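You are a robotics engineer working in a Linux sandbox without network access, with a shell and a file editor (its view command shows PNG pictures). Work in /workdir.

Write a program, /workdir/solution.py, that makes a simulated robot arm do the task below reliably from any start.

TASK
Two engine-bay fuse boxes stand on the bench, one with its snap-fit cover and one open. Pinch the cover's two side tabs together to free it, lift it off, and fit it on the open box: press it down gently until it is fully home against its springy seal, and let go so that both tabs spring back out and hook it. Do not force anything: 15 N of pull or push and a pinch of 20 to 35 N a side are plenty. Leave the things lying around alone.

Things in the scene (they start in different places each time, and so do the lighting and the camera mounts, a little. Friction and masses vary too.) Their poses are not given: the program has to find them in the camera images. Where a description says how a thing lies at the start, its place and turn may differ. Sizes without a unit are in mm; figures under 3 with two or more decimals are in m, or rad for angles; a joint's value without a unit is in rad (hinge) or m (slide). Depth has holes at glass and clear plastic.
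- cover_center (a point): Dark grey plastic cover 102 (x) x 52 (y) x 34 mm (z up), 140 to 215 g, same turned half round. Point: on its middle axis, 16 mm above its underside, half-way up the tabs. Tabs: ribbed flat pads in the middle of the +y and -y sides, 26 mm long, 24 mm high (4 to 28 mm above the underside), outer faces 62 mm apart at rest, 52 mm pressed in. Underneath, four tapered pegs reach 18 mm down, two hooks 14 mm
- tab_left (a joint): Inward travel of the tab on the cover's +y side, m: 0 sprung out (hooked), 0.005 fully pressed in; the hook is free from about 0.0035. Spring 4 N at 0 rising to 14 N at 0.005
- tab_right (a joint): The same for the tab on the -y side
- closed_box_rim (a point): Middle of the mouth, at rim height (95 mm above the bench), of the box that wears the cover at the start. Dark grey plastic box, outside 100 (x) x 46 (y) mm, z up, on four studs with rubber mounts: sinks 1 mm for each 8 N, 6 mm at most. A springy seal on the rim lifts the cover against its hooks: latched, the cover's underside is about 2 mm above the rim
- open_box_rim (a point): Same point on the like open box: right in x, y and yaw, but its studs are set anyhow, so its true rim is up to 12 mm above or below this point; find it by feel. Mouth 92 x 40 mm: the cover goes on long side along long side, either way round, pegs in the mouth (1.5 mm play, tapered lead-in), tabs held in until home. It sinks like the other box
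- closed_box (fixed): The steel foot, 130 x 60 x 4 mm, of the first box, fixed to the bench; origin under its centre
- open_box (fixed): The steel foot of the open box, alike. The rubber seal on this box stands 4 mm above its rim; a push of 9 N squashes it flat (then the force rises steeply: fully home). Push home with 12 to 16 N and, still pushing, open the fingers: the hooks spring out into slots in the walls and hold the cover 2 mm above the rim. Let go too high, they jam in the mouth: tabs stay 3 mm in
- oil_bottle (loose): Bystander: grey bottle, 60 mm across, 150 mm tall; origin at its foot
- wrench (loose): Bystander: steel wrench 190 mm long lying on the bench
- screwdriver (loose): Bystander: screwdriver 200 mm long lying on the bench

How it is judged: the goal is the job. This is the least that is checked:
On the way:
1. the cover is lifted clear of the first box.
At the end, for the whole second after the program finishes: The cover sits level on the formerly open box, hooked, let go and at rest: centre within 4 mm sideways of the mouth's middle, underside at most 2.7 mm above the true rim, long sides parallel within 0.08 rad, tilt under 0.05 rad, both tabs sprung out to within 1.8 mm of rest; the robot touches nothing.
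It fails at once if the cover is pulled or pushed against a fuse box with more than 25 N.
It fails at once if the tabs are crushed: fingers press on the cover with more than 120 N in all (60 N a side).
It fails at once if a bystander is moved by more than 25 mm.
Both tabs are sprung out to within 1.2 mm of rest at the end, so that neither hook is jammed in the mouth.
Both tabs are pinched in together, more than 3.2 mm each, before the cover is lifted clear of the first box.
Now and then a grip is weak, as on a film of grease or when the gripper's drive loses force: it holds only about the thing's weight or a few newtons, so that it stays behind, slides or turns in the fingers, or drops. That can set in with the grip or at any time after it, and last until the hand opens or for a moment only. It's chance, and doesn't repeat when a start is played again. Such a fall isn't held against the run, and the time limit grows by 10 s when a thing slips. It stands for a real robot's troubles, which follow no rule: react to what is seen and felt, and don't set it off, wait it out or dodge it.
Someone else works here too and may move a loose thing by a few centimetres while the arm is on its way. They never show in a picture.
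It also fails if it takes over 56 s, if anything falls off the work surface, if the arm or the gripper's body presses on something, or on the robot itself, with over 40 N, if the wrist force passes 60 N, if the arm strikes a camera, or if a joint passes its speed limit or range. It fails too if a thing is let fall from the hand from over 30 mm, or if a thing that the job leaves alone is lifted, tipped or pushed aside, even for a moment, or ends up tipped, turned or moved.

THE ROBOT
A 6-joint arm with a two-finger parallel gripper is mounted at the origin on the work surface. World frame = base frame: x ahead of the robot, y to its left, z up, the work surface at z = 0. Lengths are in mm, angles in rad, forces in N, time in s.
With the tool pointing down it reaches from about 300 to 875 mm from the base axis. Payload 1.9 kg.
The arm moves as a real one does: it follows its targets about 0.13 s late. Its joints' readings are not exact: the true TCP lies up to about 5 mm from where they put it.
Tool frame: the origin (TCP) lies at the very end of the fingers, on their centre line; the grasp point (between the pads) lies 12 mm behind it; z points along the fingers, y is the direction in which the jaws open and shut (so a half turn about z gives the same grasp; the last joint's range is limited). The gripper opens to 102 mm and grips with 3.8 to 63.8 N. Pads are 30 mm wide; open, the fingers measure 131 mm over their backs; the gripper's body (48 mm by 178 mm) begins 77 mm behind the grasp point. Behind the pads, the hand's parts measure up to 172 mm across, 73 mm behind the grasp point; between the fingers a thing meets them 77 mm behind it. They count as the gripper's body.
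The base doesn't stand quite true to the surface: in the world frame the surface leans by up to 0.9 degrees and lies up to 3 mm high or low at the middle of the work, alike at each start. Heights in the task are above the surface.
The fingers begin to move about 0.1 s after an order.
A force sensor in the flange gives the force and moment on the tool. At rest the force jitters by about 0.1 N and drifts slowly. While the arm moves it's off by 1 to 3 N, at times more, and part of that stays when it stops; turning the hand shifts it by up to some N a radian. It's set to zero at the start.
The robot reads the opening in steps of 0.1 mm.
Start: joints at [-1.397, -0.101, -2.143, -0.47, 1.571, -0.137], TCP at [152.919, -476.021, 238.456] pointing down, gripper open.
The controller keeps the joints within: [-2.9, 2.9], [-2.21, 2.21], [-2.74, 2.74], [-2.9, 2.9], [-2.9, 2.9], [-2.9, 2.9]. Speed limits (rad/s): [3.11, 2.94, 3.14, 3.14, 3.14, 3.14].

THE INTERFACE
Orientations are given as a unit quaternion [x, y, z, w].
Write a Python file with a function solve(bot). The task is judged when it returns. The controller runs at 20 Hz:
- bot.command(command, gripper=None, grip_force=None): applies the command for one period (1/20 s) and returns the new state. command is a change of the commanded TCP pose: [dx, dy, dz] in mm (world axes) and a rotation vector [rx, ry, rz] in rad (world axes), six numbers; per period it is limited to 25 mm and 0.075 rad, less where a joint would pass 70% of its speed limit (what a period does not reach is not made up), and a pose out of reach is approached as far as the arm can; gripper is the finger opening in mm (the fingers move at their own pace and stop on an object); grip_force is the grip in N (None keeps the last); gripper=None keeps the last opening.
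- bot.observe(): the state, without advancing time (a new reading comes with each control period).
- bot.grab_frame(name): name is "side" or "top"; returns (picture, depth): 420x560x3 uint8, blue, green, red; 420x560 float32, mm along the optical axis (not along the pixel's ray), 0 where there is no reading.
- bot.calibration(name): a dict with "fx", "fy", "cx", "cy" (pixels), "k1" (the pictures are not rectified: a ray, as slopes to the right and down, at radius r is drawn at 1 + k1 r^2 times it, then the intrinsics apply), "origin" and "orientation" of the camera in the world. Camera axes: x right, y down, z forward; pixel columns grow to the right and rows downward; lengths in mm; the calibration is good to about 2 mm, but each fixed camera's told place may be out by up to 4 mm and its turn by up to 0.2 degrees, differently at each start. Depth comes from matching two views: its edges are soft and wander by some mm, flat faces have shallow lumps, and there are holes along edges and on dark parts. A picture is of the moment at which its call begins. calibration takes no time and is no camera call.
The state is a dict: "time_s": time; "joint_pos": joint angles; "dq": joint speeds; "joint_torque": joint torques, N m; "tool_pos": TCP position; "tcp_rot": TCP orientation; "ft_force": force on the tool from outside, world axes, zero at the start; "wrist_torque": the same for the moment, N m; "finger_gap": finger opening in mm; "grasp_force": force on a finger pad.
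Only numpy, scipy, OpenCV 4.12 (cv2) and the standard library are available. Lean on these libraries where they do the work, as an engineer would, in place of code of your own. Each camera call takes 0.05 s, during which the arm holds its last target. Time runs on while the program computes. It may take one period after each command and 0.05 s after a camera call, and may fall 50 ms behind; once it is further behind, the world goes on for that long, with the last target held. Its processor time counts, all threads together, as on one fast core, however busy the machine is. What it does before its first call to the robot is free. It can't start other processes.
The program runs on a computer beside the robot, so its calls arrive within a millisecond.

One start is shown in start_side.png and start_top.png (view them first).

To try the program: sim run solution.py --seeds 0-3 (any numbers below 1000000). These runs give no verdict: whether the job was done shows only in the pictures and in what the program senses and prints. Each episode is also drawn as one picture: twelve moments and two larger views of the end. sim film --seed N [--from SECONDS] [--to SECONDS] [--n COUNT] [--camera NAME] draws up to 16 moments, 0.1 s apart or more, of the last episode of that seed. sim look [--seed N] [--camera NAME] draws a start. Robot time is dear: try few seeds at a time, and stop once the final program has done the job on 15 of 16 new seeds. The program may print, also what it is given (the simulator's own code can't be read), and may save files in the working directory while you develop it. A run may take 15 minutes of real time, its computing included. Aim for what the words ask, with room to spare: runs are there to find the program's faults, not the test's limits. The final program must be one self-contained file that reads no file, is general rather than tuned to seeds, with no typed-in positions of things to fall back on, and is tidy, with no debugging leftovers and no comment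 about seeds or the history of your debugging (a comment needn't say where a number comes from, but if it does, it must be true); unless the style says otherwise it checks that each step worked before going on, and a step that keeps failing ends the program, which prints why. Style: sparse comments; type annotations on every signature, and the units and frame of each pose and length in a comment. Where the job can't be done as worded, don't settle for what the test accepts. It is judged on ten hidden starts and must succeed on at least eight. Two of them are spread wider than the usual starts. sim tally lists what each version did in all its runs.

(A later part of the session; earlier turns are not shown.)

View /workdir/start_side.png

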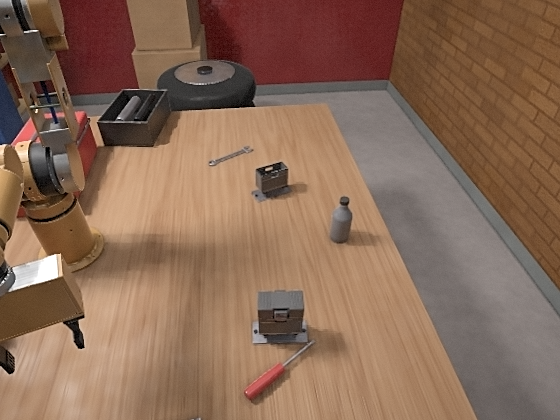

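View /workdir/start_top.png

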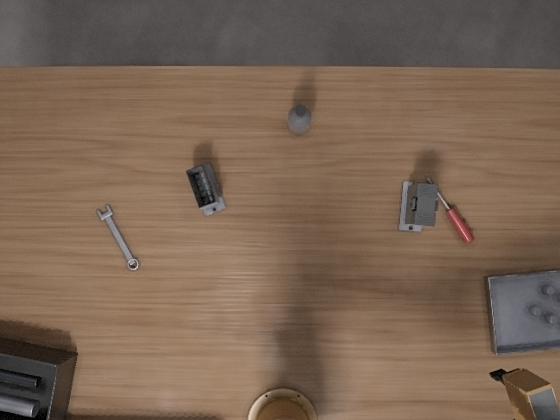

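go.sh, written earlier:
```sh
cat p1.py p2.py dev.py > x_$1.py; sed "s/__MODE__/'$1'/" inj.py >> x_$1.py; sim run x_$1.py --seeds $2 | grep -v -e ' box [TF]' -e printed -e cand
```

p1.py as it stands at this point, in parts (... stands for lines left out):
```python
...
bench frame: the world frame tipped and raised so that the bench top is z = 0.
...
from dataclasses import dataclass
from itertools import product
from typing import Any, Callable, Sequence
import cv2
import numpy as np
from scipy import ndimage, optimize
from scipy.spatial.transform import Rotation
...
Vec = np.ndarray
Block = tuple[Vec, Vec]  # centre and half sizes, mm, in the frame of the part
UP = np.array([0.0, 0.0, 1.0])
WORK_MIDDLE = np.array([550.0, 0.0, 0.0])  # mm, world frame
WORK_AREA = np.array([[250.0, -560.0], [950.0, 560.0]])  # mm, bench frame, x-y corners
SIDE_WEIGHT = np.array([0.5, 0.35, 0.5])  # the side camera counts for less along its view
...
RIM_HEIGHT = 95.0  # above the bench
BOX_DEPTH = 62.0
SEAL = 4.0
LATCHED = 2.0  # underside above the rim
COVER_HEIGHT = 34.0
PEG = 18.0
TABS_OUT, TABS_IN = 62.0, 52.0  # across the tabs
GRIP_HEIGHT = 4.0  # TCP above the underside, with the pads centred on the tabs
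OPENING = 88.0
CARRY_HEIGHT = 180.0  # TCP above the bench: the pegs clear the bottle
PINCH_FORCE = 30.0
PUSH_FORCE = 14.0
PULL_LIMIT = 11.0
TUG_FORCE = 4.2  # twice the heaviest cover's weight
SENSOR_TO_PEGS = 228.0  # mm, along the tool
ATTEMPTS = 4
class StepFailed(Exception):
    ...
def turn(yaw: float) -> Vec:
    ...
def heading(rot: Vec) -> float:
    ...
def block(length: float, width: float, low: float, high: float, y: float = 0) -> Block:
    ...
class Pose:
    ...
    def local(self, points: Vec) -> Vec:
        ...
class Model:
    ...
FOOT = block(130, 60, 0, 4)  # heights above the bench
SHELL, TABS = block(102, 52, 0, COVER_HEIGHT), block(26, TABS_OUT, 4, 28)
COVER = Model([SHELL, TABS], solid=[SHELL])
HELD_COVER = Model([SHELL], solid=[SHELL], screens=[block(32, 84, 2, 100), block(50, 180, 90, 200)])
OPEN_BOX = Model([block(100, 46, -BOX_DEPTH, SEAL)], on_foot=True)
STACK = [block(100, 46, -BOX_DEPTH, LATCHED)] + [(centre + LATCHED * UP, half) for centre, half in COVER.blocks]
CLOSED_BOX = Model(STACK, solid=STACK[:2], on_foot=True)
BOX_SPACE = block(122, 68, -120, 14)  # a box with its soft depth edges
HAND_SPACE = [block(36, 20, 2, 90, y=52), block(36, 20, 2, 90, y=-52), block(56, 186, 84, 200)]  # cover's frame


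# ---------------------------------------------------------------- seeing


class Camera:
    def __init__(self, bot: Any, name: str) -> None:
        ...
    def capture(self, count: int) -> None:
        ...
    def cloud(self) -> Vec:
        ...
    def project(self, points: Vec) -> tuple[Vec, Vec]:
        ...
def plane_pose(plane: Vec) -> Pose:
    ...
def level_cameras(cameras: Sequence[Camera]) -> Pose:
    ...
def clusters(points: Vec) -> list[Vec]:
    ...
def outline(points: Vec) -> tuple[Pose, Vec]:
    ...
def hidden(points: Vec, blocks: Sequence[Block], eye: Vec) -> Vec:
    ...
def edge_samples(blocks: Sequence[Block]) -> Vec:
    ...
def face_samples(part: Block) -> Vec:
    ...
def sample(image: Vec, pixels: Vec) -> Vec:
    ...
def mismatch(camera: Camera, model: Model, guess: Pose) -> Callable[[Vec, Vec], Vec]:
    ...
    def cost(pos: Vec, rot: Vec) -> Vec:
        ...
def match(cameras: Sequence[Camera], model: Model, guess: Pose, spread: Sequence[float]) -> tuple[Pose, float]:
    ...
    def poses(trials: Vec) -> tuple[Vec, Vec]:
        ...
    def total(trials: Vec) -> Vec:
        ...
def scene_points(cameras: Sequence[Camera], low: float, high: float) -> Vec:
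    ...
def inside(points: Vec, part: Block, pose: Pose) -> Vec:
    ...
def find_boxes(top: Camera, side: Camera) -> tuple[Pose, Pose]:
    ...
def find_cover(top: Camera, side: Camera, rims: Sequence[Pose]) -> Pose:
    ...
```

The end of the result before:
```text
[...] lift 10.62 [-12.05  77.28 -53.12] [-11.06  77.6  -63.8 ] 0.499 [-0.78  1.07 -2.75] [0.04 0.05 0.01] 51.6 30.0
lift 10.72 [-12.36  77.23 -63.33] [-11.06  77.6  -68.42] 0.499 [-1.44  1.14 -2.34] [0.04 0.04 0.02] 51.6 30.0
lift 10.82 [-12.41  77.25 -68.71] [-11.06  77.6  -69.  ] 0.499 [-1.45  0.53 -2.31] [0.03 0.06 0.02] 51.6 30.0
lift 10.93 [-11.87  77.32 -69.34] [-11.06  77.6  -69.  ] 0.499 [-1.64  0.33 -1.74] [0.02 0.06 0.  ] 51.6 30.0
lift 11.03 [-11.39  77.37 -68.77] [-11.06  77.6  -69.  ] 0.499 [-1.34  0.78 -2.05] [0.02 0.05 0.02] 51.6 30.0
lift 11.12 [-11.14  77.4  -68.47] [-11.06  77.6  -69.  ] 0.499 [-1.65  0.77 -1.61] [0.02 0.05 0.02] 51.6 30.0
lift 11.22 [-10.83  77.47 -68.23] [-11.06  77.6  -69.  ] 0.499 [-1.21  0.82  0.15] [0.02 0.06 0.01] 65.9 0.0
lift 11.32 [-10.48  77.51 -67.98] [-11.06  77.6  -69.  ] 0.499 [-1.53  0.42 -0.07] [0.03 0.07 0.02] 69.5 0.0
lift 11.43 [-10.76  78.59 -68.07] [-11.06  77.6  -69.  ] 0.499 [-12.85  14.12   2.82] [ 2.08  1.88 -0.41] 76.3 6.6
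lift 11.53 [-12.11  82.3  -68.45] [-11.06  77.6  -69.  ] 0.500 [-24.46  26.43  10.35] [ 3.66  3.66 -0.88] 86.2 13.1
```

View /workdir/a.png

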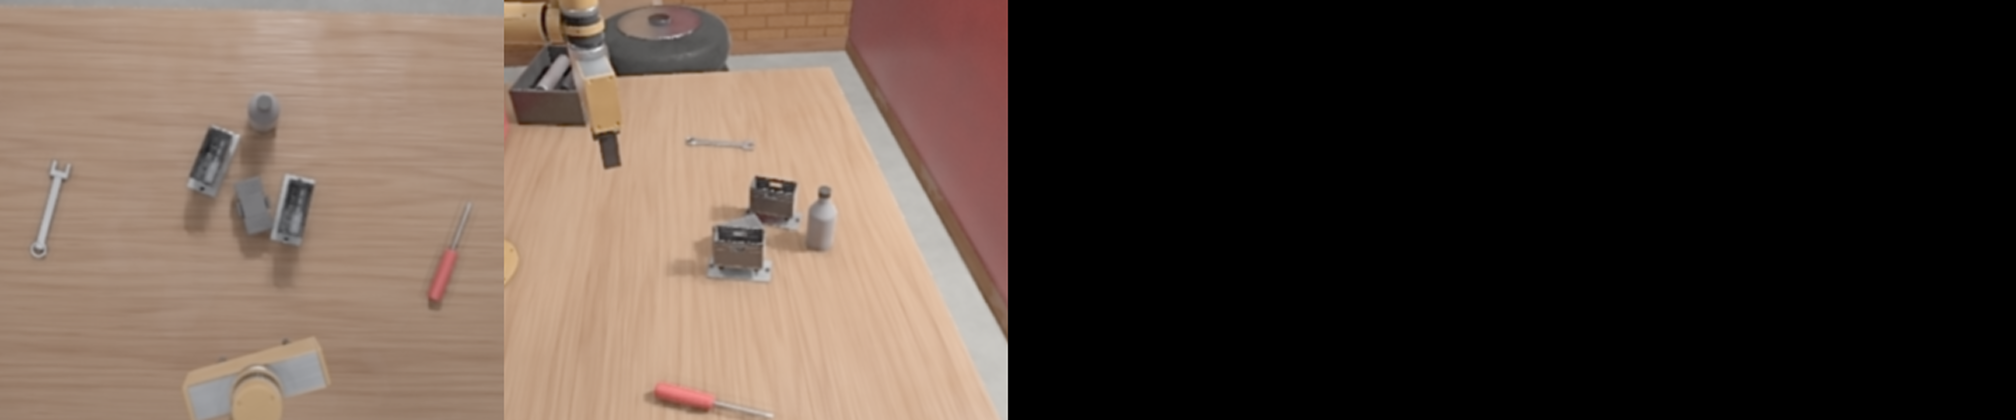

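```bash
cd /workdir; python3 - <<'E'
s=open('p1.py').read()
a=s.index("HAND_SPACE =");b=s.index("\n",a)
s=s[:a]+'''HAND_SPACE = [block(56, 186, 84, 200)] + [  # in the cover's frame: the body, and the open fingers
    part for side in (-1, 1) for part in (block(36, 20, 2, 45, y=52 * side), block(36, 44, 45, 84, y=64 * side))]'''+s[b:]
open('p1.py','w').write(s)
E
sh go.sh bench 1-1 | grep -v drawn
cat p1.py p2.py | grep -vE '^\s*(dbg|tag|trace|snap)\(' > solution.py; awk 'length>120' solution.py; cat solution.py
```

```text
seed 1: ran (34.33 s, 0.38 s of it while the program computed)
  peaks (forces smoothed over 0.04 s; joint_speed as a share of its limit): {'wrist_N': 14.31, 'joint_speed': 0.48}
    log 40
    7.4 pinched [-0.22 -2.12  4.52] 51.59 29.987
    Attempt 1 failed at 12.1 s: INJECT.
    14.7 cover [449.5   88.98  16.65] [-0.02  0.    1.04] 0.384 0.868 2
    20.9 pinched [-0.41 -0.72  4.45] 51.59 29.959
    24.9 inhand [ 0.43 -0.36 -0.07] -0.002 0.571 0.568
    28.9 pressed -0.655 4.096
    29.0 home [0.92 0.07 2.94] -0.016 14.609
    31.2 tug -4.908 1.272 59.18 6.286
    31.8 feel 60.94 3.977
    Done: the cover is hooked on the other box, with both tabs out.
1 run
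"""Move the snap-fit cover from the closed fuse box to the open one.

Lengths are in mm, angles in rad, forces in N, moments in N m. Unless noted, poses are in the
bench frame: the world frame tipped and raised so that the bench top is z = 0.
"""
from dataclasses import dataclass
from itertools import product
from typing import Any, Callable, Sequence

import cv2
import numpy as np
from scipy import ndimage, optimize
from scipy.spatial.transform import Rotation

cv2.setNumThreads(1)

Vec = np.ndarray
Block = tuple[Vec, Vec]  # centre and half sizes, mm, in the frame of the part

UP = np.array([0.0, 0.0, 1.0])
WORK_MIDDLE = np.array([550.0, 0.0, 0.0])  # mm, world frame
WORK_AREA = np.array([[250.0, -560.0], [950.0, 560.0]])  # mm, bench frame, x-y corners
SIDE_WEIGHT = np.array([0.5, 0.35, 0.5])  # the side camera counts for less along its view

# Sizes, mm. The cover's frame has its origin in the middle of its underside.
RIM_HEIGHT = 95.0  # above the bench
BOX_DEPTH = 62.0
SEAL = 4.0
LATCHED = 2.0  # underside above the rim
COVER_HEIGHT = 34.0
PEG = 18.0
TABS_OUT, TABS_IN = 62.0, 52.0  # across the tabs
GRIP_HEIGHT = 4.0  # TCP above the underside, with the pads centred on the tabs
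OPENING = 88.0
CARRY_HEIGHT = 180.0  # TCP above the bench: the pegs clear the bottle

PINCH_FORCE = 30.0
PUSH_FORCE = 14.0
PULL_LIMIT = 11.0
TUG_FORCE = 4.2  # twice the heaviest cover's weight
SENSOR_TO_PEGS = 228.0  # mm, along the tool
ATTEMPTS = 4


class StepFailed(Exception):
    """A step did not work; the message says why."""


def turn(yaw: float) -> Vec:
    return Rotation.from_euler("z", yaw).as_matrix()


def heading(rot: Vec) -> float:
    return float(np.arctan2(rot[1, 0], rot[0, 0]))


def block(length: float, width: float, low: float, high: float, y: float = 0) -> Block:
    return np.array([0, y, (low + high) / 2]), np.array([length, width, high - low]) / 2


@dataclass
class Pose:
    pos: Vec  # mm, bench frame
    rot: Vec  # part frame to bench frame

    def local(self, points: Vec) -> Vec:
        return (points - self.pos) @ self.rot


@dataclass
class Model:
    blocks: Sequence[Block]  # their edges are matched to the picture
    solid: Sequence[Block] = ()  # their faces are matched to the depth
    screens: Sequence[Block] = ()  # only hide things
    on_foot: bool = False


# Blocks, mm. A box's frame has its origin in the middle of its rim.
FOOT = block(130, 60, 0, 4)  # heights above the bench
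SHELL, TABS = block(102, 52, 0, COVER_HEIGHT), block(26, TABS_OUT, 4, 28)
COVER = Model([SHELL, TABS], solid=[SHELL])
HELD_COVER = Model([SHELL], solid=[SHELL], screens=[block(32, 84, 2, 100), block(50, 180, 90, 200)])
OPEN_BOX = Model([block(100, 46, -BOX_DEPTH, SEAL)], on_foot=True)
STACK = [block(100, 46, -BOX_DEPTH, LATCHED)] + [(centre + LATCHED * UP, half) for centre, half in COVER.blocks]
CLOSED_BOX = Model(STACK, solid=STACK[:2], on_foot=True)
BOX_SPACE = block(122, 68, -120, 14)  # a box with its soft depth edges
HAND_SPACE = [block(56, 186, 84, 200)] + [  # in the cover's frame: the body, and the open fingers
    part for side in (-1, 1) for part in (block(36, 20, 2, 45, y=52 * side), block(36, 44, 45, 84, y=64 * side))]


# ---------------------------------------------------------------- seeing


class Camera:
    def __init__(self, bot: Any, name: str) -> None:
        cal = bot.calibration(name)
        self.bot, self.name, self.k1 = bot, name, cal["k1"]
        self.matrix = np.array([[cal["fx"], 0, cal["cx"]], [0, cal["fy"], cal["cy"]], [0, 0, 1]])
        # In the world frame until level_cameras has run.
        self.pose = Pose(np.array(cal["origin"], float), Rotation.from_quat(cal["orientation"]).as_matrix())
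        pixels = np.mgrid[:420, :560][::-1].reshape(2, -1).T.astype(np.float32)
        slopes = cv2.undistortPoints(pixels[:, None], self.matrix, np.array([self.k1, 0, 0, 0]))
        self.rays = np.dstack([slopes.reshape(420, 560, 2), np.ones((420, 560))])

    def capture(self, count: int) -> None:
        pictures, depths = zip(*(self.bot.grab_frame(self.name) for _ in range(count)))
        seen = np.count_nonzero(depths, axis=0)
        depth = np.where(seen > count // 2, np.sum(depths, axis=0) / np.maximum(seen, 1), np.nan)
        self.depth = depth.astype(np.float32)  # mm along the optical axis
        colour = np.sqrt(np.mean(pictures, axis=0, dtype=np.float32) / 25)
        grey = colour.mean(2, keepdims=True)
        # Hue tells grey parts from the wood better than brightness does.
        self.contrast = cv2.GaussianBlur(grey + 5 * (colour - grey), (0, 0), 0.9)

    def cloud(self) -> Vec:
        """One point for each pixel, mm, NaN where there is no depth."""
        return (self.rays * self.depth[..., None]) @ self.pose.rot.T + self.pose.pos

    def project(self, points: Vec) -> tuple[Vec, Vec]:
        """Pixels and depths (mm) of points (mm, bench frame)."""
        q = self.pose.local(points)
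        u, v = q[..., 0] / q[..., 2], q[..., 1] / q[..., 2]
        bend = 1 + self.k1 * (u * u + v * v)
        pixels = np.stack([u * bend, v * bend], -1) * self.matrix.diagonal()[:2] + self.matrix[:2, 2]
        return pixels, q[..., 2]


def plane_pose(plane: Vec) -> Pose:
    """The bench frame in the world frame, from the plane z = plane . (x, y, 1) in mm."""
    rot = Rotation.align_vectors([[-plane[0], -plane[1], 1]], [UP])[0].as_matrix()
    return Pose(WORK_MIDDLE + UP * (plane @ (WORK_MIDDLE + UP)) - rot @ WORK_MIDDLE, rot)


def level_cameras(cameras: Sequence[Camera]) -> Pose:
    """Put each camera in the bench frame, and return that frame's pose in the world."""
    planes = []
    for camera in cameras:
        points = camera.cloud()[::3, ::3].reshape(-1, 3)
        points = points[(abs(points - WORK_MIDDLE) < [300, 450, 20]).all(1)]
        if len(points) < 500:
            raise StepFailed(f"the {camera.name} camera does not see the bench")
        terms, plane = np.c_[points[:, :2], np.ones(len(points))], np.zeros(3)
        for band in (20, 8, 5):
            near = abs(terms @ plane - points[:, 2]) < band
            plane = np.linalg.lstsq(terms[near], points[near, 2], rcond=None)[0]
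        bench = plane_pose(plane)
        camera.pose = Pose(bench.local(camera.pose.pos), bench.rot.T @ camera.pose.rot)
        planes.append(plane)
    return plane_pose(np.mean(planes, axis=0))


def clusters(points: Vec) -> list[Vec]:
    """Group the points (mm, bench frame) of the work area by their place in plan."""
    cells = tuple(((points[:, :2] - WORK_AREA[0]) / 5).astype(int).T)
    grid = np.zeros(((WORK_AREA[1] - WORK_AREA[0]) / 5).astype(int))
    np.add.at(grid, cells, 1)
    labels, count = ndimage.label(ndimage.uniform_filter(grid, 3) > 1.2)
    groups = [points[labels[cells] == i] for i in range(1, count + 1)]
    return [group for group in groups if len(group) > 150]


def outline(points: Vec) -> tuple[Pose, Vec]:
    """Middle of a cluster's top, x along its length, and its length and width (mm)."""
    top = np.percentile(points[:, 2], 93)
    plan = points[points[:, 2] > top - 35, :2]
    yaws = np.arange(-np.pi / 2, np.pi / 2, 0.03)
    along = np.array([np.cos(yaws), np.sin(yaws)])
    across = np.array([-np.sin(yaws), np.cos(yaws)])
    ends = np.array([np.percentile(plan @ axis, [3, 97], axis=0) for axis in (along, across)])
    sizes = ends[:, 1] - ends[:, 0]
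    i = np.argmin(np.where(sizes[0] >= sizes[1], sizes.prod(0), np.inf))
    rot = turn(yaws[i])
    return Pose(rot @ np.r_[ends[..., i].mean(1), top], rot), sizes[:, i]


def hidden(points: Vec, blocks: Sequence[Block], eye: Vec) -> Vec:
    """Which points the blocks hide from the eye (all mm, in the frame of the part)."""
    result = np.zeros(points.shape[:-1], bool)
    for centre, half in blocks:
        t = np.sort([(centre + side * (half - 0.1) - points) / (eye - points) for side in (-1, 1)], axis=0)
        result |= np.maximum(t[0].max(-1), 0) < t[1].min(-1)
    return result


def edge_samples(blocks: Sequence[Block]) -> Vec:
    """Runs of four points along the blocks' edges, mm, in the frame of the part."""
    runs = []
    for (centre, half), axis, a, b in product(blocks, range(3), (-1, 1), (-1, 1)):
        along, first, second = np.roll(np.eye(3), -axis, axis=0)
        middle = (a * first + b * second) * half
        if half[axis] > 6 and (half[2] > 3 or middle[2] > 0):
            count = 4 * round(half[axis] / 8)
            steps = ((np.arange(count) + 0.5) * 2 / count - 1) * half[axis]
            runs.append((centre + middle + steps[:, None] * along).reshape(-1, 4, 3))
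    return np.concatenate(runs)


def face_samples(part: Block) -> Vec:
    """Points on a block's faces, clear of its edges, mm, in the frame of the part."""
    centre, half = part
    points = []
    for axis in range(3):
        lines = [np.linspace(8 - h, h - 8, round(h / 6)) for h in half]
        lines[axis] = np.array([-half[axis], half[axis]])
        points += product(*lines)
    return centre + np.array(points)


def sample(image: Vec, pixels: Vec) -> Vec:
    return cv2.remap(image, pixels.reshape(len(pixels), -1, 2).astype(np.float32), None, cv2.INTER_LINEAR)


def mismatch(camera: Camera, model: Model, guess: Pose) -> Callable[[Vec, Vec], Vec]:
    """A cost, from edges and depth, of many positions (mm, bench frame) and turns near the guess."""
    eye = guess.local(camera.pose.pos)
    blocks = [*model.blocks, *([(FOOT[0] - guess.pos[2] * UP, FOOT[1])] if model.on_foot else [])]
    edges = edge_samples(blocks)
    edges = edges[~hidden(edges, [*blocks, *model.screens], eye).any(1)]
    foot_edges = model.on_foot & (edges[..., 2].ravel() + guess.pos[2] < 6)
    faces = np.vstack([np.empty((0, 3)), *map(face_samples, model.solid)])
    faces = faces[~hidden(faces, [*blocks, *model.screens], eye)]
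    pixels = camera.project(edges @ guess.rot.T + guess.pos)[0]
    tangents = pixels[:, -1] - pixels[:, 0]
    lengths = np.linalg.norm(tangents, axis=1)
    normals = (tangents[:, ::-1] * [0.5, -0.5] / lengths[:, None])[:, None]

    def cost(pos: Vec, rot: Vec) -> Vec:
        points = edges.reshape(-1, 3) @ rot.transpose(0, 2, 1) + pos[:, None]
        points[:, foot_edges, 2] = 2 * FOOT[1][2]
        at = camera.project(points)[0].reshape(len(pos), -1, 4, 2)
        step = sample(camera.contrast, at + normals) - sample(camera.contrast, at - normals)
        strength = np.linalg.norm(step.reshape(len(pos), -1, 4, 3).mean(2), axis=-1)
        total = -((strength + 0.01) ** 0.7) @ lengths / lengths.sum()
        if len(faces):
            at, depth = camera.project(faces @ rot.transpose(0, 2, 1) + pos[:, None])
            miss = np.nan_to_num((sample(camera.depth, at) - depth) / 10, nan=0.7)
            total += 0.3 * np.minimum(miss**2, 1).mean(1)
        return total

    return cost


def match(cameras: Sequence[Camera], model: Model, guess: Pose, spread: Sequence[float]) -> tuple[Pose, float]:
    """The best pose and its score. spread: three shifts (mm) and turns to search, in the guess's frame."""
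    costs = [mismatch(camera, model, guess) for camera in cameras]
    limits = np.array(spread, float)
    free = limits > 0

    def poses(trials: Vec) -> tuple[Vec, Vec]:
        moves = np.zeros((trials.shape[1], 6))
        moves[:, free] = trials.T
        return guess.pos + moves[:, :3] @ guess.rot.T, guess.rot @ Rotation.from_rotvec(moves[:, 3:]).as_matrix()

    def total(trials: Vec) -> Vec:
        return np.mean([cost(*poses(trials)) for cost in costs], axis=0)

    best = optimize.differential_evolution(
        total, np.c_[-limits, limits][free], popsize=14, maxiter=10 * free.sum(), tol=1e-3, mutation=(0.4, 0.9),
        recombination=0.9, vectorized=True, updating="deferred", polish=False, seed=0)
    pos, rot = poses(best.x[:, None])
    return Pose(pos[0], rot[0]), -best.fun


def scene_points(cameras: Sequence[Camera], low: float, high: float) -> Vec:
    """The work area's points (mm, bench frame) between two heights (mm)."""
    points = np.vstack([camera.cloud().reshape(-1, 3) for camera in cameras])
    return points[((points > np.r_[WORK_AREA[0], low]) & (points < np.r_[WORK_AREA[1], high])).all(1)]


def inside(points: Vec, part: Block, pose: Pose) -> Vec:
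    """Which points (mm, bench frame) lie in a block of the part at pose."""
    return (abs(pose.local(points) - part[0]) < part[1]).all(1)


def find_boxes(top: Camera, side: Camera) -> tuple[Pose, Pose]:
    """The rims of the closed box and the open box. Also shifts the cameras to agree on them."""
    found: dict[bool, list[tuple[float, Pose, Pose]]] = {True: [], False: []}
    points = scene_points([top, side], 45, 170)
    cap = points[points[:, 2] > 141]
    if len(cap) > 30:  # only the bottle is this tall
        points = points[np.linalg.norm(points[:, :2] - np.median(cap[:, :2], axis=0), axis=1) > 38]
    for group in clusters(points):
        guess, (length, width) = outline(group)
        if not (75 < length < 120 and 30 < width < 72 and guess.pos[2] > 65):
            continue
        closed = bool(guess.pos[2] > RIM_HEIGHT + 24)
        model = CLOSED_BOX if closed else OPEN_BOX
        guess.pos[2] = RIM_HEIGHT if closed else guess.pos[2] + 4  # depth rounds a thin rim off
        by_side, score = match([side], model, guess, [9, 9, 0 if closed else 8, 0, 0, 0.13])
        guess.pos[2], guess.rot = by_side.pos[2], by_side.rot
        by_top, _ = match([top], model, guess, [9, 9, 0, 0, 0, 0.06])
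        found[closed].append((score, by_top, by_side))
    if not (found[True] and found[False]):
        raise StepFailed("the cameras do not show one closed and one open fuse box")
    rims = []
    for closed in (True, False):
        _, by_top, by_side = max(found[closed], key=lambda entry: entry[0])
        pos = by_top.pos + SIDE_WEIGHT * (by_side.pos - by_top.pos)
        rims.append(Pose(pos, Rotation.from_matrix([by_top.rot, by_side.rot]).mean().as_matrix()))
        top.pose.pos += (pos - by_top.pos) / 2
        side.pose.pos += (pos - by_side.pos) / 2
    return rims[0], rims[1]


def find_cover(top: Camera, side: Camera, rims: Sequence[Pose]) -> Pose:
    """The cover, wherever it has come to rest, provided it can be pinched there."""
    points = scene_points([top, side], 18, 175)
    loose = points[~np.any([inside(points, BOX_SPACE, rim) for rim in rims], axis=0)]
    found = []
    for group in clusters(loose):
        guess, (length, width) = outline(group)
        if 75 < length < 120 and 25 < width < 75:
            guess.pos[2] -= COVER_HEIGHT + 2
            rough, _ = match([top, side], COVER, guess, [10, 10, 10, 0.4, 0.3, 0.2])
            found.append(match([top, side], COVER, rough, [4, 4, 4, 0.12, 0.08, 0.06]))
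    if not found:
        raise StepFailed("the cover is nowhere to be seen")
    cover, score = max(found, key=lambda entry: entry[1])
    lid = np.array(list(product(np.linspace(-42, 42, 13), np.linspace(-21, 21, 7), [COVER_HEIGHT])))
    pixels, depths = top.project(lid @ cover.rot.T + cover.pos)
    flat = np.mean(abs(sample(top.depth, pixels)[:, 0] - depths) < 7)
    blockers = sum(inside(points, space, cover).sum() for space in HAND_SPACE)
    if flat < 0.75 or cover.pos[2] < PEG - 7 or cover.rot[2, 2] < 0.85:
        raise StepFailed("the cover has toppled over, and cannot be fitted from there")
    if blockers > 40:
        raise StepFailed("there is no room for the hand beside the cover")
    return cover


# ---------------------------------------------------------------- moving


def hand_on(cover: Pose) -> Pose:
    """The TCP pose that pinches a cover (both mm, bench frame), the way round that suits the last joint."""
    outward = cover.rot[:2, 0] @ cover.pos[:2] > 0
    return Pose(cover.pos + GRIP_HEIGHT * cover.rot[:, 2], cover.rot * ([1, -1, -1] if outward else [-1, 1, -1]))


def spin_between(start: Pose, end: Pose) -> Vec:
    """Rotation vector between two TCP poses (mm, bench frame), the way that does not wind up the wrist."""
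    def unwound_yaw(pose: Pose) -> float:
        bearing = np.arctan2(pose.pos[1], pose.pos[0])
        return bearing + heading(turn(-bearing) @ pose.rot)

    spin = Rotation.from_matrix(end.rot @ start.rot.T).as_rotvec()
    if abs(unwound_yaw(end) - unwound_yaw(start) - spin[2]) > np.pi:
        spin *= 1 - 2 * np.pi / np.linalg.norm(spin)
    return spin


class Arm:
    """The robot in the bench frame: target and tool are the commanded and measured TCP poses."""

    def __init__(self, bot: Any, bench: Pose) -> None:
        self.bot, self.bench = bot, bench
        self.zero = np.zeros((2, 3))
        self.read(bot.observe())
        self.target = Pose(self.tool.pos.copy(), self.tool.rot)

    def read(self, state: dict[str, Any]) -> None:
        rot = self.bench.rot.T @ Rotation.from_quat(state["tcp_rot"]).as_matrix()
        self.tool = Pose(self.bench.local(state["tool_pos"]), rot)
        self.wrench = np.array([state["ft_force"], state["wrist_torque"]]) @ self.bench.rot - self.zero
        self.gap, self.pad_force, self.time = state["finger_gap"], state["grasp_force"], state["time_s"]

    def step(self, shift: Vec = np.zeros(3), spin: Vec = np.zeros(3), gap: float | None = None) -> None:
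        """One period: shift (mm) and spin (rotation vector) the target, in bench axes."""
        self.target = Pose(self.target.pos + shift, Rotation.from_rotvec(spin).as_matrix() @ self.target.rot)
        self.read(self.bot.command(np.r_[self.bench.rot @ shift, self.bench.rot @ spin], gap, PINCH_FORCE))

    def wait(self, periods: int, gap: float | None = None) -> None:
        for _ in range(periods):
            self.step(gap=gap)

    def tare(self) -> None:
        """Let the arm come to rest, and zero the force sensor."""
        self.wait(5)
        readings = []
        for _ in range(3):
            self.step()
            readings.append(self.wrench)
        self.zero = self.zero + np.mean(readings, axis=0)
        self.wrench = self.wrench - np.mean(readings, axis=0)

    def move(self, pos: Vec, rot: Vec | None = None, speed: float = 400, gap: float | None = None,
             watch: Callable[[], None] | None = None) -> None:
        """Go to pos (mm, bench frame) at up to speed (mm/s), calling watch each period."""
        start = self.target
        spin = spin_between(start, Pose(pos, start.rot if rot is None else rot))
        distance = np.linalg.norm(pos - start.pos)
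        seconds = max(1.57 * distance / speed, 1.3 * np.linalg.norm(spin), np.sqrt(distance / 250))
        shares = (1 - np.cos(np.linspace(0, np.pi, int(20 * seconds) + 3))) / 2
        keep_out = min(340, np.hypot(*start.pos[:2]), np.hypot(*pos[:2]))  # mm from the base axis
        for share, part in zip(shares[1:], np.diff(shares)):
            point = start.pos + share * (pos - start.pos)
            point[:2] *= max(1, keep_out / np.hypot(*point[:2]))
            self.step(point - self.target.pos, spin * part, gap)
            if watch:
                watch()

    def comply(self, rise: float, gap: float | None = None, gain: float = 0.06) -> None:
        """One period: rise (mm) while yielding sideways by gain (mm/N) and about the vertical."""
        force, moment = self.wrench
        sideways = np.clip(gain * force[:2], -0.8, 0.8)
        self.step(np.r_[sideways, rise], UP * np.clip(0.01 * moment[2], -0.004, 0.004), gap)


# ---------------------------------------------------------------- the job


class Job:
    def __init__(self, bot: Any) -> None:
        self.top, self.side = Camera(bot, "top"), Camera(bot, "side")
        self.look()
        self.arm = Arm(bot, level_cameras([self.top, self.side]))
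        self.first_rim, self.rim = find_boxes(self.top, self.side)
        self.offset = np.zeros(3)  # mm, bench frame: where things are felt, less where they are seen

    def look(self) -> None:
        self.top.capture(4)
        self.side.capture(4)

    def check_hold(self) -> None:
        if self.arm.gap < TABS_IN - 3:
            raise StepFailed("the cover has slipped out of the fingers")

    def check_clear(self) -> None:
        if self.arm.wrench[0, 2] > 8:
            self.arm.step(self.arm.tool.pos - self.arm.target.pos + 2 * UP)
            raise StepFailed("the hand met something on its way down")

    def tabs_are_in(self) -> bool:
        return self.arm.gap < TABS_IN + 2.2

    def close_on_tabs(self, gap: float, pace: float) -> None:
        """Close to gap (mm) at pace (mm a period), letting the tabs centre the hand."""
        arm = self.arm
        order = arm.gap
        for _ in range(80):
            if np.linalg.norm(arm.wrench[0, :2]) < 7:
                order = max(gap, order - pace)
            arm.comply(0, order, gain=0.1 if arm.gap > TABS_IN + 3 else 0.04)
            if order == gap:
                break
        for _ in range(5):
            arm.comply(0, gain=0.04)

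    def pinch(self, cover: Pose) -> None:
        """Press in both tabs of the cover (pose in mm, bench frame)."""
        arm, grip = self.arm, hand_on(cover)
        near = grip.pos + (COVER_HEIGHT + 8) * cover.rot[:, 2]
        arm.move(np.r_[near[:2], max(near[2], CARRY_HEIGHT)], grip.rot, speed=480, gap=OPENING)
        arm.move(near, speed=250)
        arm.tare()
        arm.move(grip.pos, speed=60, watch=self.check_clear)
        arm.tare()
        self.close_on_tabs(TABS_IN - 6, 1.2)
        self.check_hold()
        if not self.tabs_are_in():
            raise StepFailed(f"the tabs did not go in: the fingers are {arm.gap:.1f} mm apart")

    def lift(self) -> None:
        """Draw the pegs out gently, or put the cover back."""
        arm = self.arm
        start = arm.tool.pos[2]  # mm, bench frame
        for _ in range(60):
            arm.comply(np.clip(0.11 * (PULL_LIMIT + arm.wrench[0, 2]), -1, 1))
            self.check_hold()
            if not self.tabs_are_in():
                break
            if arm.tool.pos[2] > start + PEG + SEAL:
                return
        reason = "the cover does not come off" if self.tabs_are_in() else "the pinch went slack during the lift"
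        while arm.wrench[0, 2] < 4 and arm.target.pos[2] > start:
            arm.comply(-0.7)
        raise StepFailed(reason)

    def carry(self) -> Pose:
        """Bring the cover over the open box; return the TCP pose (mm, bench frame) that puts it home."""
        arm = self.arm
        home = hand_on(Pose(self.rim.pos + self.offset, self.rim.rot))
        height = max(CARRY_HEIGHT, arm.target.pos[2])
        arm.move(np.r_[arm.target.pos[:2], height], speed=250, watch=self.check_hold)
        arm.move(np.r_[home.pos[:2], height], home.rot, watch=self.check_hold)
        arm.wait(5)
        self.check_hold()

        self.side.capture(2)
        expected = Pose(np.r_[self.rim.pos[:2], arm.tool.pos[2] - GRIP_HEIGHT], self.rim.rot)
        _, unmoved = match([self.side], HELD_COVER, expected, [5, 4, 5, 0, 0.03, 0])
        lower = Pose(expected.pos - 8 * UP, expected.rot)
        seen, moved = match([self.side], HELD_COVER, lower, [14, 3, 16, 0, 0.5, 0])
        if moved < unmoved + 0.045:
            return home
        print("The cover has shifted in the fingers; allowing for it.")
        seen.pos -= expected.rot[:, 1] * expected.local(seen.pos)[1]  # the pads fix it in this direction
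        lever = seen.local(expected.pos + GRIP_HEIGHT * UP)
        return Pose(self.rim.pos + self.offset + self.rim.rot @ lever, self.rim.rot @ seen.rot.T @ home.rot)

    def press(self, force: float, home: Pose) -> Vec:
        """Press down until force holds; return rows of TCP height (mm), force and moment, in bench axes."""
        arm, rows = self.arm, []
        for _ in range(160):
            push, side_load = arm.wrench[0, 2], np.linalg.norm(arm.wrench[0, :2])
            pace = 0.7 / max(1, min(side_load, 2.5))  # mm a period: give the tapered pegs time to steer
            arm.comply(np.clip(0.06 * (push - PUSH_FORCE - 1), -pace, 0.7), gain=0.13 if push < 5 else 0.06)
            rows.append(np.r_[arm.tool.pos[2], arm.wrench.ravel()])
            self.check_hold()
            if not self.tabs_are_in() and arm.wrench[0, 2] > 3:
                raise StepFailed("the pinch went slack")
            if arm.tool.pos[2] < home.pos[2] - 10:
                raise StepFailed("the fingers slid down the cover")
            if len(rows) > 1 and min(rows[-1][3], rows[-2][3]) > force:
                return np.array(rows)
        raise StepFailed("the cover does not go home")

    def away_from_contact(self, rows: Vec) -> Vec:
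        """The sidestep (mm, bench frame) that takes a peg or hook off the rim, from the rows of a press."""
        rows = rows[rows[:, 3] > 1.5]
        force, moment = (rows[:, 1:4] @ self.rim.rot).T, 1000 * (rows[:, 4:] @ self.rim.rot).T  # N and N mm
        levers = np.array([-moment[1], moment[0]]) - SENSOR_TO_PEGS * force[:2]
        contact = np.mean(levers / force[2], axis=1)  # mm, box frame
        return self.rim.rot @ np.r_[-2.8 * np.clip(contact / [30, 10], -1, 1), 0]

    def fit(self, home: Pose) -> None:
        """Feel the pegs into the mouth and push home, near TCP pose home (mm, bench frame)."""
        arm = self.arm
        arm.move(home.pos + (PEG + SEAL + 10) * UP, home.rot, speed=200, watch=self.check_hold)
        arm.tare()
        for tries_left in range(4, -1, -1):
            rows = self.press(9.0, home)
            height, push = rows[:, 0], rows[:, 3]
            # The seal gives by some mm as the push builds up; the rim does not.
            give = height[np.flatnonzero(push < 3).max(initial=0)] - height[-1]
            if give > 3.2 and (height[-1] < home.pos[2] + 12 or not tries_left):
                self.press(PUSH_FORCE - 0.7, home)
                return
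            if tries_left:
                sidestep = self.away_from_contact(rows)
                touch = arm.tool.pos  # mm, bench frame
                arm.move(touch + 7 * UP)
                arm.move(touch + 7 * UP + sidestep)
                arm.wait(3)
        raise StepFailed("the cover keeps landing on the rim")

    def let_go(self) -> None:
        """Open the fingers while still pushing, then feel that the hooks hold and both tabs are out."""
        arm = self.arm
        latched = arm.tool.pos + (LATCHED + PUSH_FORCE / 8) * UP  # mm, bench frame; the mounts give 1 mm per 8 N
        arm.wait(5, TABS_OUT + 14)
        arm.move(latched)
        arm.tare()
        self.close_on_tabs(TABS_OUT - 3, 1.5)
        while arm.wrench[0, 2] > -TUG_FORCE and arm.target.pos[2] < latched[2] + 5:
            arm.comply(0.3)
        hooked = arm.wrench[0, 2] <= -TUG_FORCE
        arm.move(np.r_[arm.target.pos[:2], latched[2]])
        if not hooked:
            raise StepFailed("the hooks do not hold the cover")
        for _ in range(8):
            arm.comply(0, TABS_OUT - 1.2)
        weaker_pad = arm.pad_force - abs(arm.wrench[0] @ arm.tool.rot[:, 1]) / 2
        if weaker_pad < 2:
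            raise StepFailed("a tab has not sprung out")

    def withdraw(self) -> None:
        arm = self.arm
        arm.wait(6, OPENING)
        arm.move(arm.target.pos - (COVER_HEIGHT + 10) * arm.target.rot[:, 2], speed=150)
        arm.move(np.r_[arm.target.pos[:2], max(arm.target.pos[2], CARRY_HEIGHT)])

    def look_for_cover(self) -> Pose:
        """Stand back, out of both cameras' way, and return the cover's pose (mm, bench frame)."""
        arm = self.arm
        plan = arm.target.pos[:2]
        stand = Pose(np.r_[plan * 320 / np.linalg.norm(plan), 270], turn(heading(arm.target.rot)))
        arm.move(stand.pos, hand_on(stand).rot)
        arm.wait(3)
        self.look()
        return find_cover(self.top, self.side, [self.first_rim, self.rim])

    def run(self) -> None:
        cover = Pose(self.first_rim.pos + LATCHED * UP, self.first_rim.rot)
        for attempt in range(ATTEMPTS):
            if attempt:
                cover = self.look_for_cover()
            try:
                self.pinch(cover)
                self.lift()
                if not attempt:
                    self.offset = np.r_[(self.arm.target.pos - cover.pos)[:2], 0]
                self.fit(self.carry())
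                self.let_go()
            except StepFailed as failure:
                print(f"Attempt {attempt + 1} failed at {self.arm.time:.1f} s: {failure}.")
                self.withdraw()
            else:
                self.withdraw()
                return
        raise StepFailed(f"the cover is not on after {ATTEMPTS} attempts")


def solve(bot: Any) -> None:
    try:
        Job(bot).run()
    except StepFailed as failure:
        print(f"Stopped: {failure}.")
    else:
        print("Done: the cover is hooked on the other box, with both tabs out.")
```

```bash
cd /workdir; python3 - <<'E'
s=open('solution.py').read()
def r(a,b):
    global s
    assert s.count(a)==1,a
    s=s.replace(a,b)
r("cover, score = max(found","cover, _ = max(found")
r("y: float = 0) -> Block:\n",'y: float = 0) -> Block:\n    """A block from height low to high, y off the middle (all mm, in the frame of the part)."""\n')
r("    def local(self, points: Vec) -> Vec:\n",'    def local(self, points: Vec) -> Vec:\n        """Points (mm) from the frame this pose is given in to its own."""\n')
r("One point for each pixel, mm, NaN","One point for each pixel (mm, in the frame of self.pose), NaN")
r("Middle of a cluster's top, x along its length, and its length and width (mm).","Middle of a cluster's top (mm, bench frame; x along its length), and its length and width (mm).")
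r('''"""The best pose and its score. spread: three shifts (mm) and turns to search, in the guess's frame."""''','''"""The best pose near the guess (mm, bench frame), and its score.

    spread bounds the search: three shifts (mm) and three turns (rad), in the guess's own frame.
    """''')
r("The rims of the closed box and the open box. Also shifts the cameras to agree on them.","The rims (mm, bench frame) of the closed and the open box. Also shifts the cameras to agree on them.")
r("The cover, wherever it has come to rest, provided it can be pinched there.","The cover's pose (mm, bench frame) wherever it has come to rest, provided it can be pinched there.")
r("Put each camera in the bench frame, and return that frame's pose in the world.","Put each camera in the bench frame, and return that frame's pose (mm, world frame).")
r("The robot in the bench frame: target and tool are the commanded and measured TCP poses.","The robot: target and tool are the commanded and measured TCP poses (mm, bench frame).")
r('''"""One period: shift (mm) and spin (rotation vector) the target, in bench axes."""''','''"""One period: shift (mm) and spin (rotation vector) the target, in bench axes; gap in mm."""''')
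r('''"""Press down until force holds; return rows of TCP height (mm), force and moment, in bench axes."""''','''"""Press down towards home (mm, bench frame) until force (N) holds.

        Returns a row for each period: TCP height (mm), force and moment, in bench axes.
        """''')
r("        near = grip.pos + (COVER_HEIGHT + 8) * cover.rot[:, 2]\n","        near = grip.pos + (COVER_HEIGHT + 8) * cover.rot[:, 2]  # mm, bench frame\n")
r("        self.side.capture(2)\n","        # Look whether the cover has slid or turned in the fingers (poses in mm, bench frame).\n        self.side.capture(2)\n")
r("        lever = seen.local(expected.pos + GRIP_HEIGHT * UP)\n","        lever = seen.local(expected.pos + GRIP_HEIGHT * UP)  # the TCP, mm, cover's frame\n")
r("        cover = Pose(self.first_rim.pos + LATCHED * UP, self.first_rim.rot)\n","        cover = Pose(self.first_rim.pos + LATCHED * UP, self.first_rim.rot)  # mm, bench frame\n")
open('solution.py','w').write(s)
E
awk 'length>120' solution.py; sim run solution.py --seeds 1000-1007 | grep -v printed
```

```text
seed 1000: ran (19.87 s, 0.12 s of it while the program computed)
  peaks (forces smoothed over 0.04 s; joint_speed as a share of its limit): {'wrist_N': 14.48, 'joint_speed': 0.27}
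    Done: the cover is hooked on the other box, with both tabs out.
seed 1001: ran (20.33 s, 0.13 s of it while the program computed)
  peaks (forces smoothed over 0.04 s; joint_speed as a share of its limit): {'wrist_N': 15.2, 'joint_speed': 0.39}
    Done: the cover is hooked on the other box, with both tabs out.
seed 1002: ran (20.57 s, 0.12 s of it while the program computed)
  peaks (forces smoothed over 0.04 s; joint_speed as a share of its limit): {'wrist_N': 13.22, 'joint_speed': 0.3}
    Done: the cover is hooked on the other box, with both tabs out.
seed 1003: ran (19.97 s, 0.12 s of it while the program computed)
  peaks (forces smoothed over 0.04 s; joint_speed as a share of its limit): {'wrist_N': 14.87, 'joint_speed': 0.44}
    Done: the cover is hooked on the other box, with both tabs out.
seed 1004: ran (20.59 s, 0.19 s of it while the program computed)
  peaks (forces smoothed over 0.04 s; joint_speed as a share of its limit): {'wrist_N': 13.26, 'joint_speed': 0.4}
    Done: the cover is hooked on the other box, with both tabs out.
seed 1005: ran (20.34 s, 0.14 s of it while the program computed)
  peaks (forces smoothed over 0.04 s; joint_speed as a share of its limit): {'wrist_N': 13.05, 'joint_speed': 0.45}
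    Done: the cover is hooked on the other box, with both tabs out.
seed 1006: ran (19.59 s, 0.14 s of it while the program computed)
  peaks (forces smoothed over 0.04 s; joint_speed as a share of its limit): {'wrist_N': 14.26, 'joint_speed': 0.29}
    Done: the cover is hooked on the other box, with both tabs out.
seed 1007: ran (19.11 s, 0.21 s of it while the program computed)
  peaks (forces smoothed over 0.04 s; joint_speed as a share of its limit): {'wrist_N': 14.34, 'joint_speed': 0.37}
    Done: the cover is hooked on the other box, with both tabs out.
seed 1000 drawn, picture: /workdir/pics/film_58_1000.png
seed 1001 drawn, picture: /workdir/pics/film_58_1001.png
seed 1002 drawn, picture: /workdir/pics/film_58_1002.png
seed 1003 drawn, picture: /workdir/pics/film_58_1003.png
seed 1004 drawn, picture: /workdir/pics/film_58_1004.png
seed 1005 drawn, picture: /workdir/pics/film_58_1005.png
seed 1006 drawn, picture: /workdir/pics/film_58_1006.png
seed 1007 drawn, picture: /workdir/pics/film_58_1007.png
8 run
```

```bash
cd /workdir; sim run solution.py --seeds 1008-1015 | grep -v -e printed -e drawn
python3 - <<'E'
import cv2,glob,numpy as np
fs=sorted(glob.glob('pics/film_*_10[01][0-9].png'),key=lambda f:f[-8:]);print(len(fs))
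ims=[]
for f in fs:
    im=cv2.imread(f)[675:,600:][60:380,150:450].copy();im=cv2.resize(im,None,fx=1.6,fy=1.6,interpolation=cv2.INTER_CUBIC)
    cv2.putText(im,f[-8:-4],(5,25),0,.8,(255,255,255),2);ims.append(im)
cv2.imwrite('a.png',np.vstack([np.hstack(ims[i:i+4]) for i in range(0,16,4)]))
E
```

View /workdir/a.png

```text
seed 1008: ran (20.07 s, 0.12 s of it while the program computed)
  peaks (forces smoothed over 0.04 s; joint_speed as a share of its limit): {'wrist_N': 13.81, 'joint_speed': 0.52}
    Done: the cover is hooked on the other box, with both tabs out.
seed 1009: ran (20.35 s, 0.2 s of it while the program computed)
  peaks (forces smoothed over 0.04 s; joint_speed as a share of its limit): {'wrist_N': 14.0, 'joint_speed': 0.44}
    Done: the cover is hooked on the other box, with both tabs out.
seed 1010: ran (20.07 s, 0.12 s of it while the program computed)
  peaks (forces smoothed over 0.04 s; joint_speed as a share of its limit): {'wrist_N': 14.56, 'joint_speed': 0.38}
    Done: the cover is hooked on the other box, with both tabs out.
seed 1011: ran (21.8 s, 0.15 s of it while the program computed)
  peaks (forces smoothed over 0.04 s; joint_speed as a share of its limit): {'wrist_N': 14.11, 'joint_speed': 0.3}
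    Done: the cover is hooked on the other box, with both tabs out.
seed 1012: ran (20.12 s, 0.12 s of it while the program computed)
  peaks (forces smoothed over 0.04 s; joint_speed as a share of its limit): {'wrist_N': 13.04, 'joint_speed': 0.38}
    Done: the cover is hooked on the other box, with both tabs out.
seed 1013: ran (19.54 s, 0.14 s of it while the program computed)
  peaks (forces smoothed over 0.04 s; joint_speed as a share of its limit): {'wrist_N': 14.36, 'joint_speed': 0.41}
    Done: the cover is hooked on the other box, with both tabs out.
seed 1014: ran (21.38 s, 0.23 s of it while the program computed)
  peaks (forces smoothed over 0.04 s; joint_speed as a share of its limit): {'wrist_N': 14.0, 'joint_speed': 0.32}
    Done: the cover is hooked on the other box, with both tabs out.
seed 1015: ran (21.97 s, 0.23 s of it while the program computed)
  peaks (forces smoothed over 0.04 s; joint_speed as a share of its limit): {'wrist_N': 14.02, 'joint_speed': 0.29}
    Done: the cover is hooked on the other box, with both tabs out.
8 run
16
```

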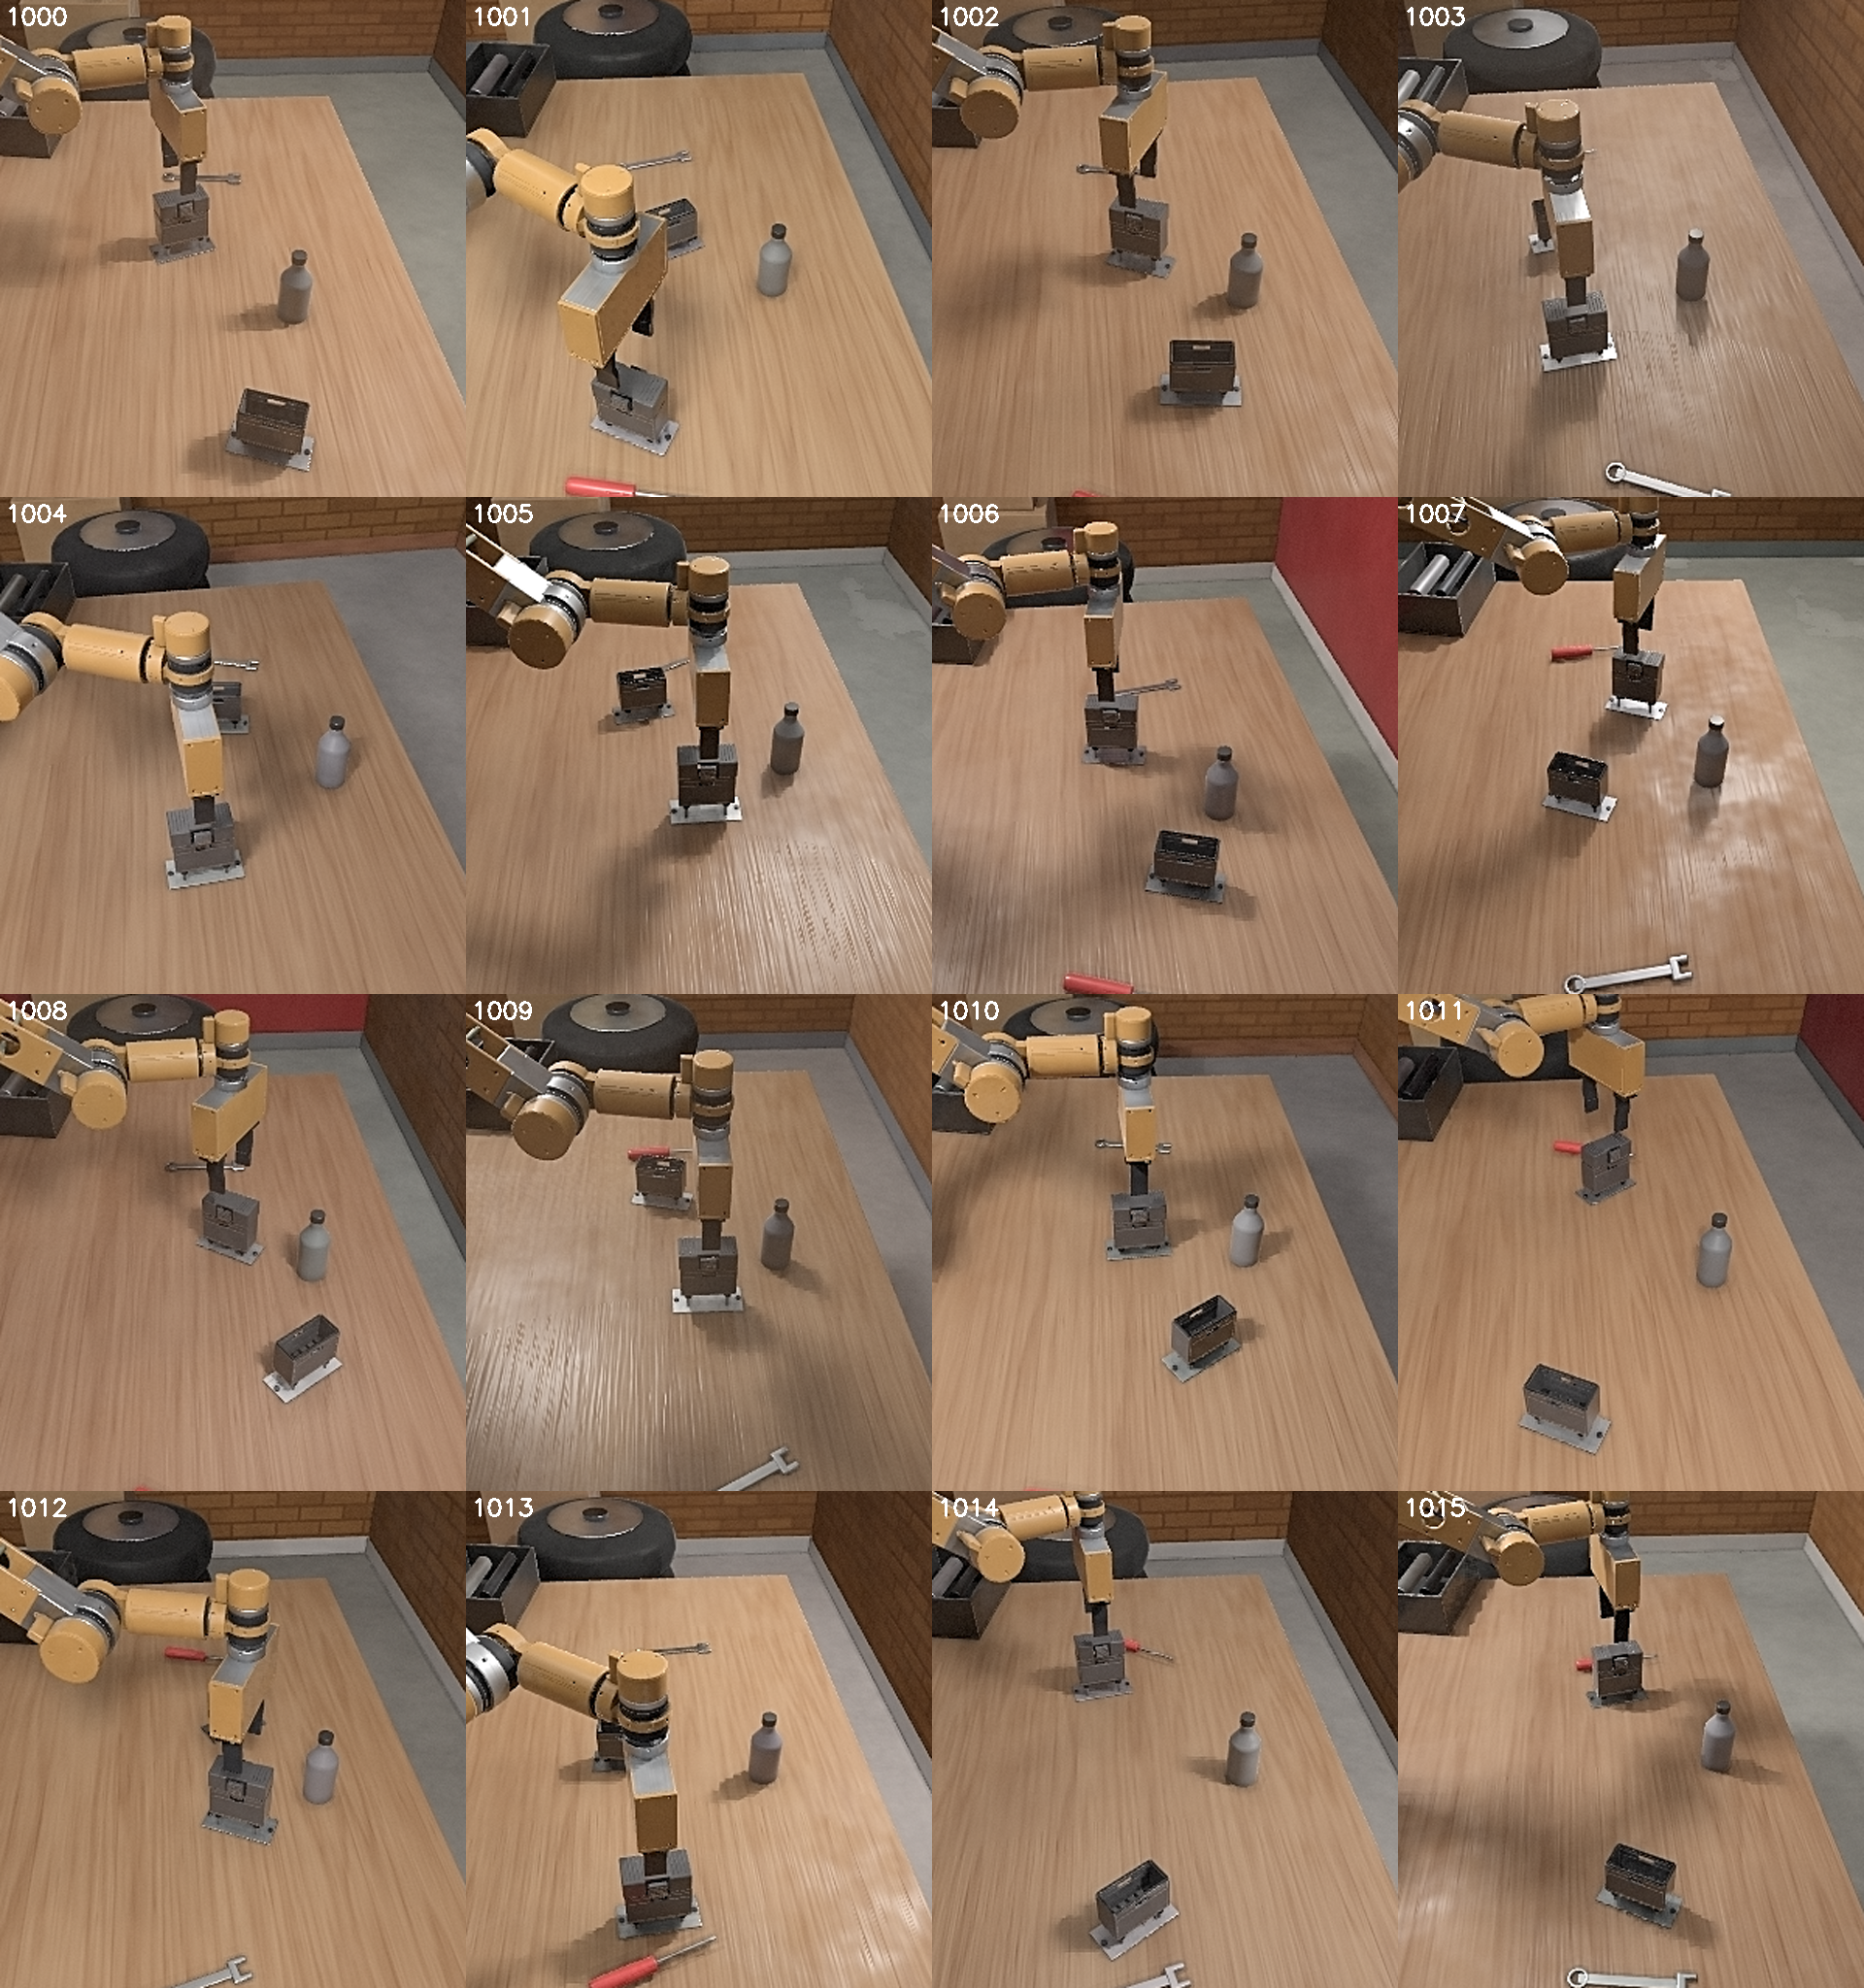

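```bash
cd /workdir; sim tally solution.py | tail -8; mkdir -p dev; for f in *; do case $f in solution.py|start_*|pics|dev) ;; *) mv $f dev/;; esac; done; ls; grep -nE 'dbg|snap\(|tag\(|trace|open\(' solution.py
```

```text
version 11, x_weakpush.py: 1 runs, on seeds 22; peak wrist force 13 N, highest fall 0 mm, largest shift of a thing to be left alone 0 mm
version 12, x_droplift.py: 1 runs, on seeds 23; peak wrist force 13 N, highest fall 6 mm, largest shift of a thing to be left alone 0 mm
version 13, x_slide.py: 1 runs, on seeds 24; peak wrist force 15 N, highest fall 0 mm, largest shift of a thing to be left alone 0 mm
version 14, x_turned.py: 2 runs, on seeds 25-26; peak wrist force 13 N, highest fall 0 mm, largest shift of a thing to be left alone 0 mm
version 15, x_bench.py: 1 runs, on seeds 27; peak wrist force 35 N, highest fall 2 mm, largest shift of a thing to be left alone 0 mm
version 16, x_offset.py: 3 runs, on seeds 17-19; peak wrist force 14 N, highest fall 1 mm, largest shift of a thing to be left alone 0 mm
version 17, x_bench.py: 1 runs, on seeds 1; peak wrist force 14 N, highest fall 3 mm, largest shift of a thing to be left alone 0 mm
version 18, solution.py as it stands: 16 runs, on seeds 1000-1015; peak wrist force 15 N, highest fall 0 mm, largest shift of a thing to be left alone 0 mm
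dev
pics
solution.py
start_side.png
start_top.png
```

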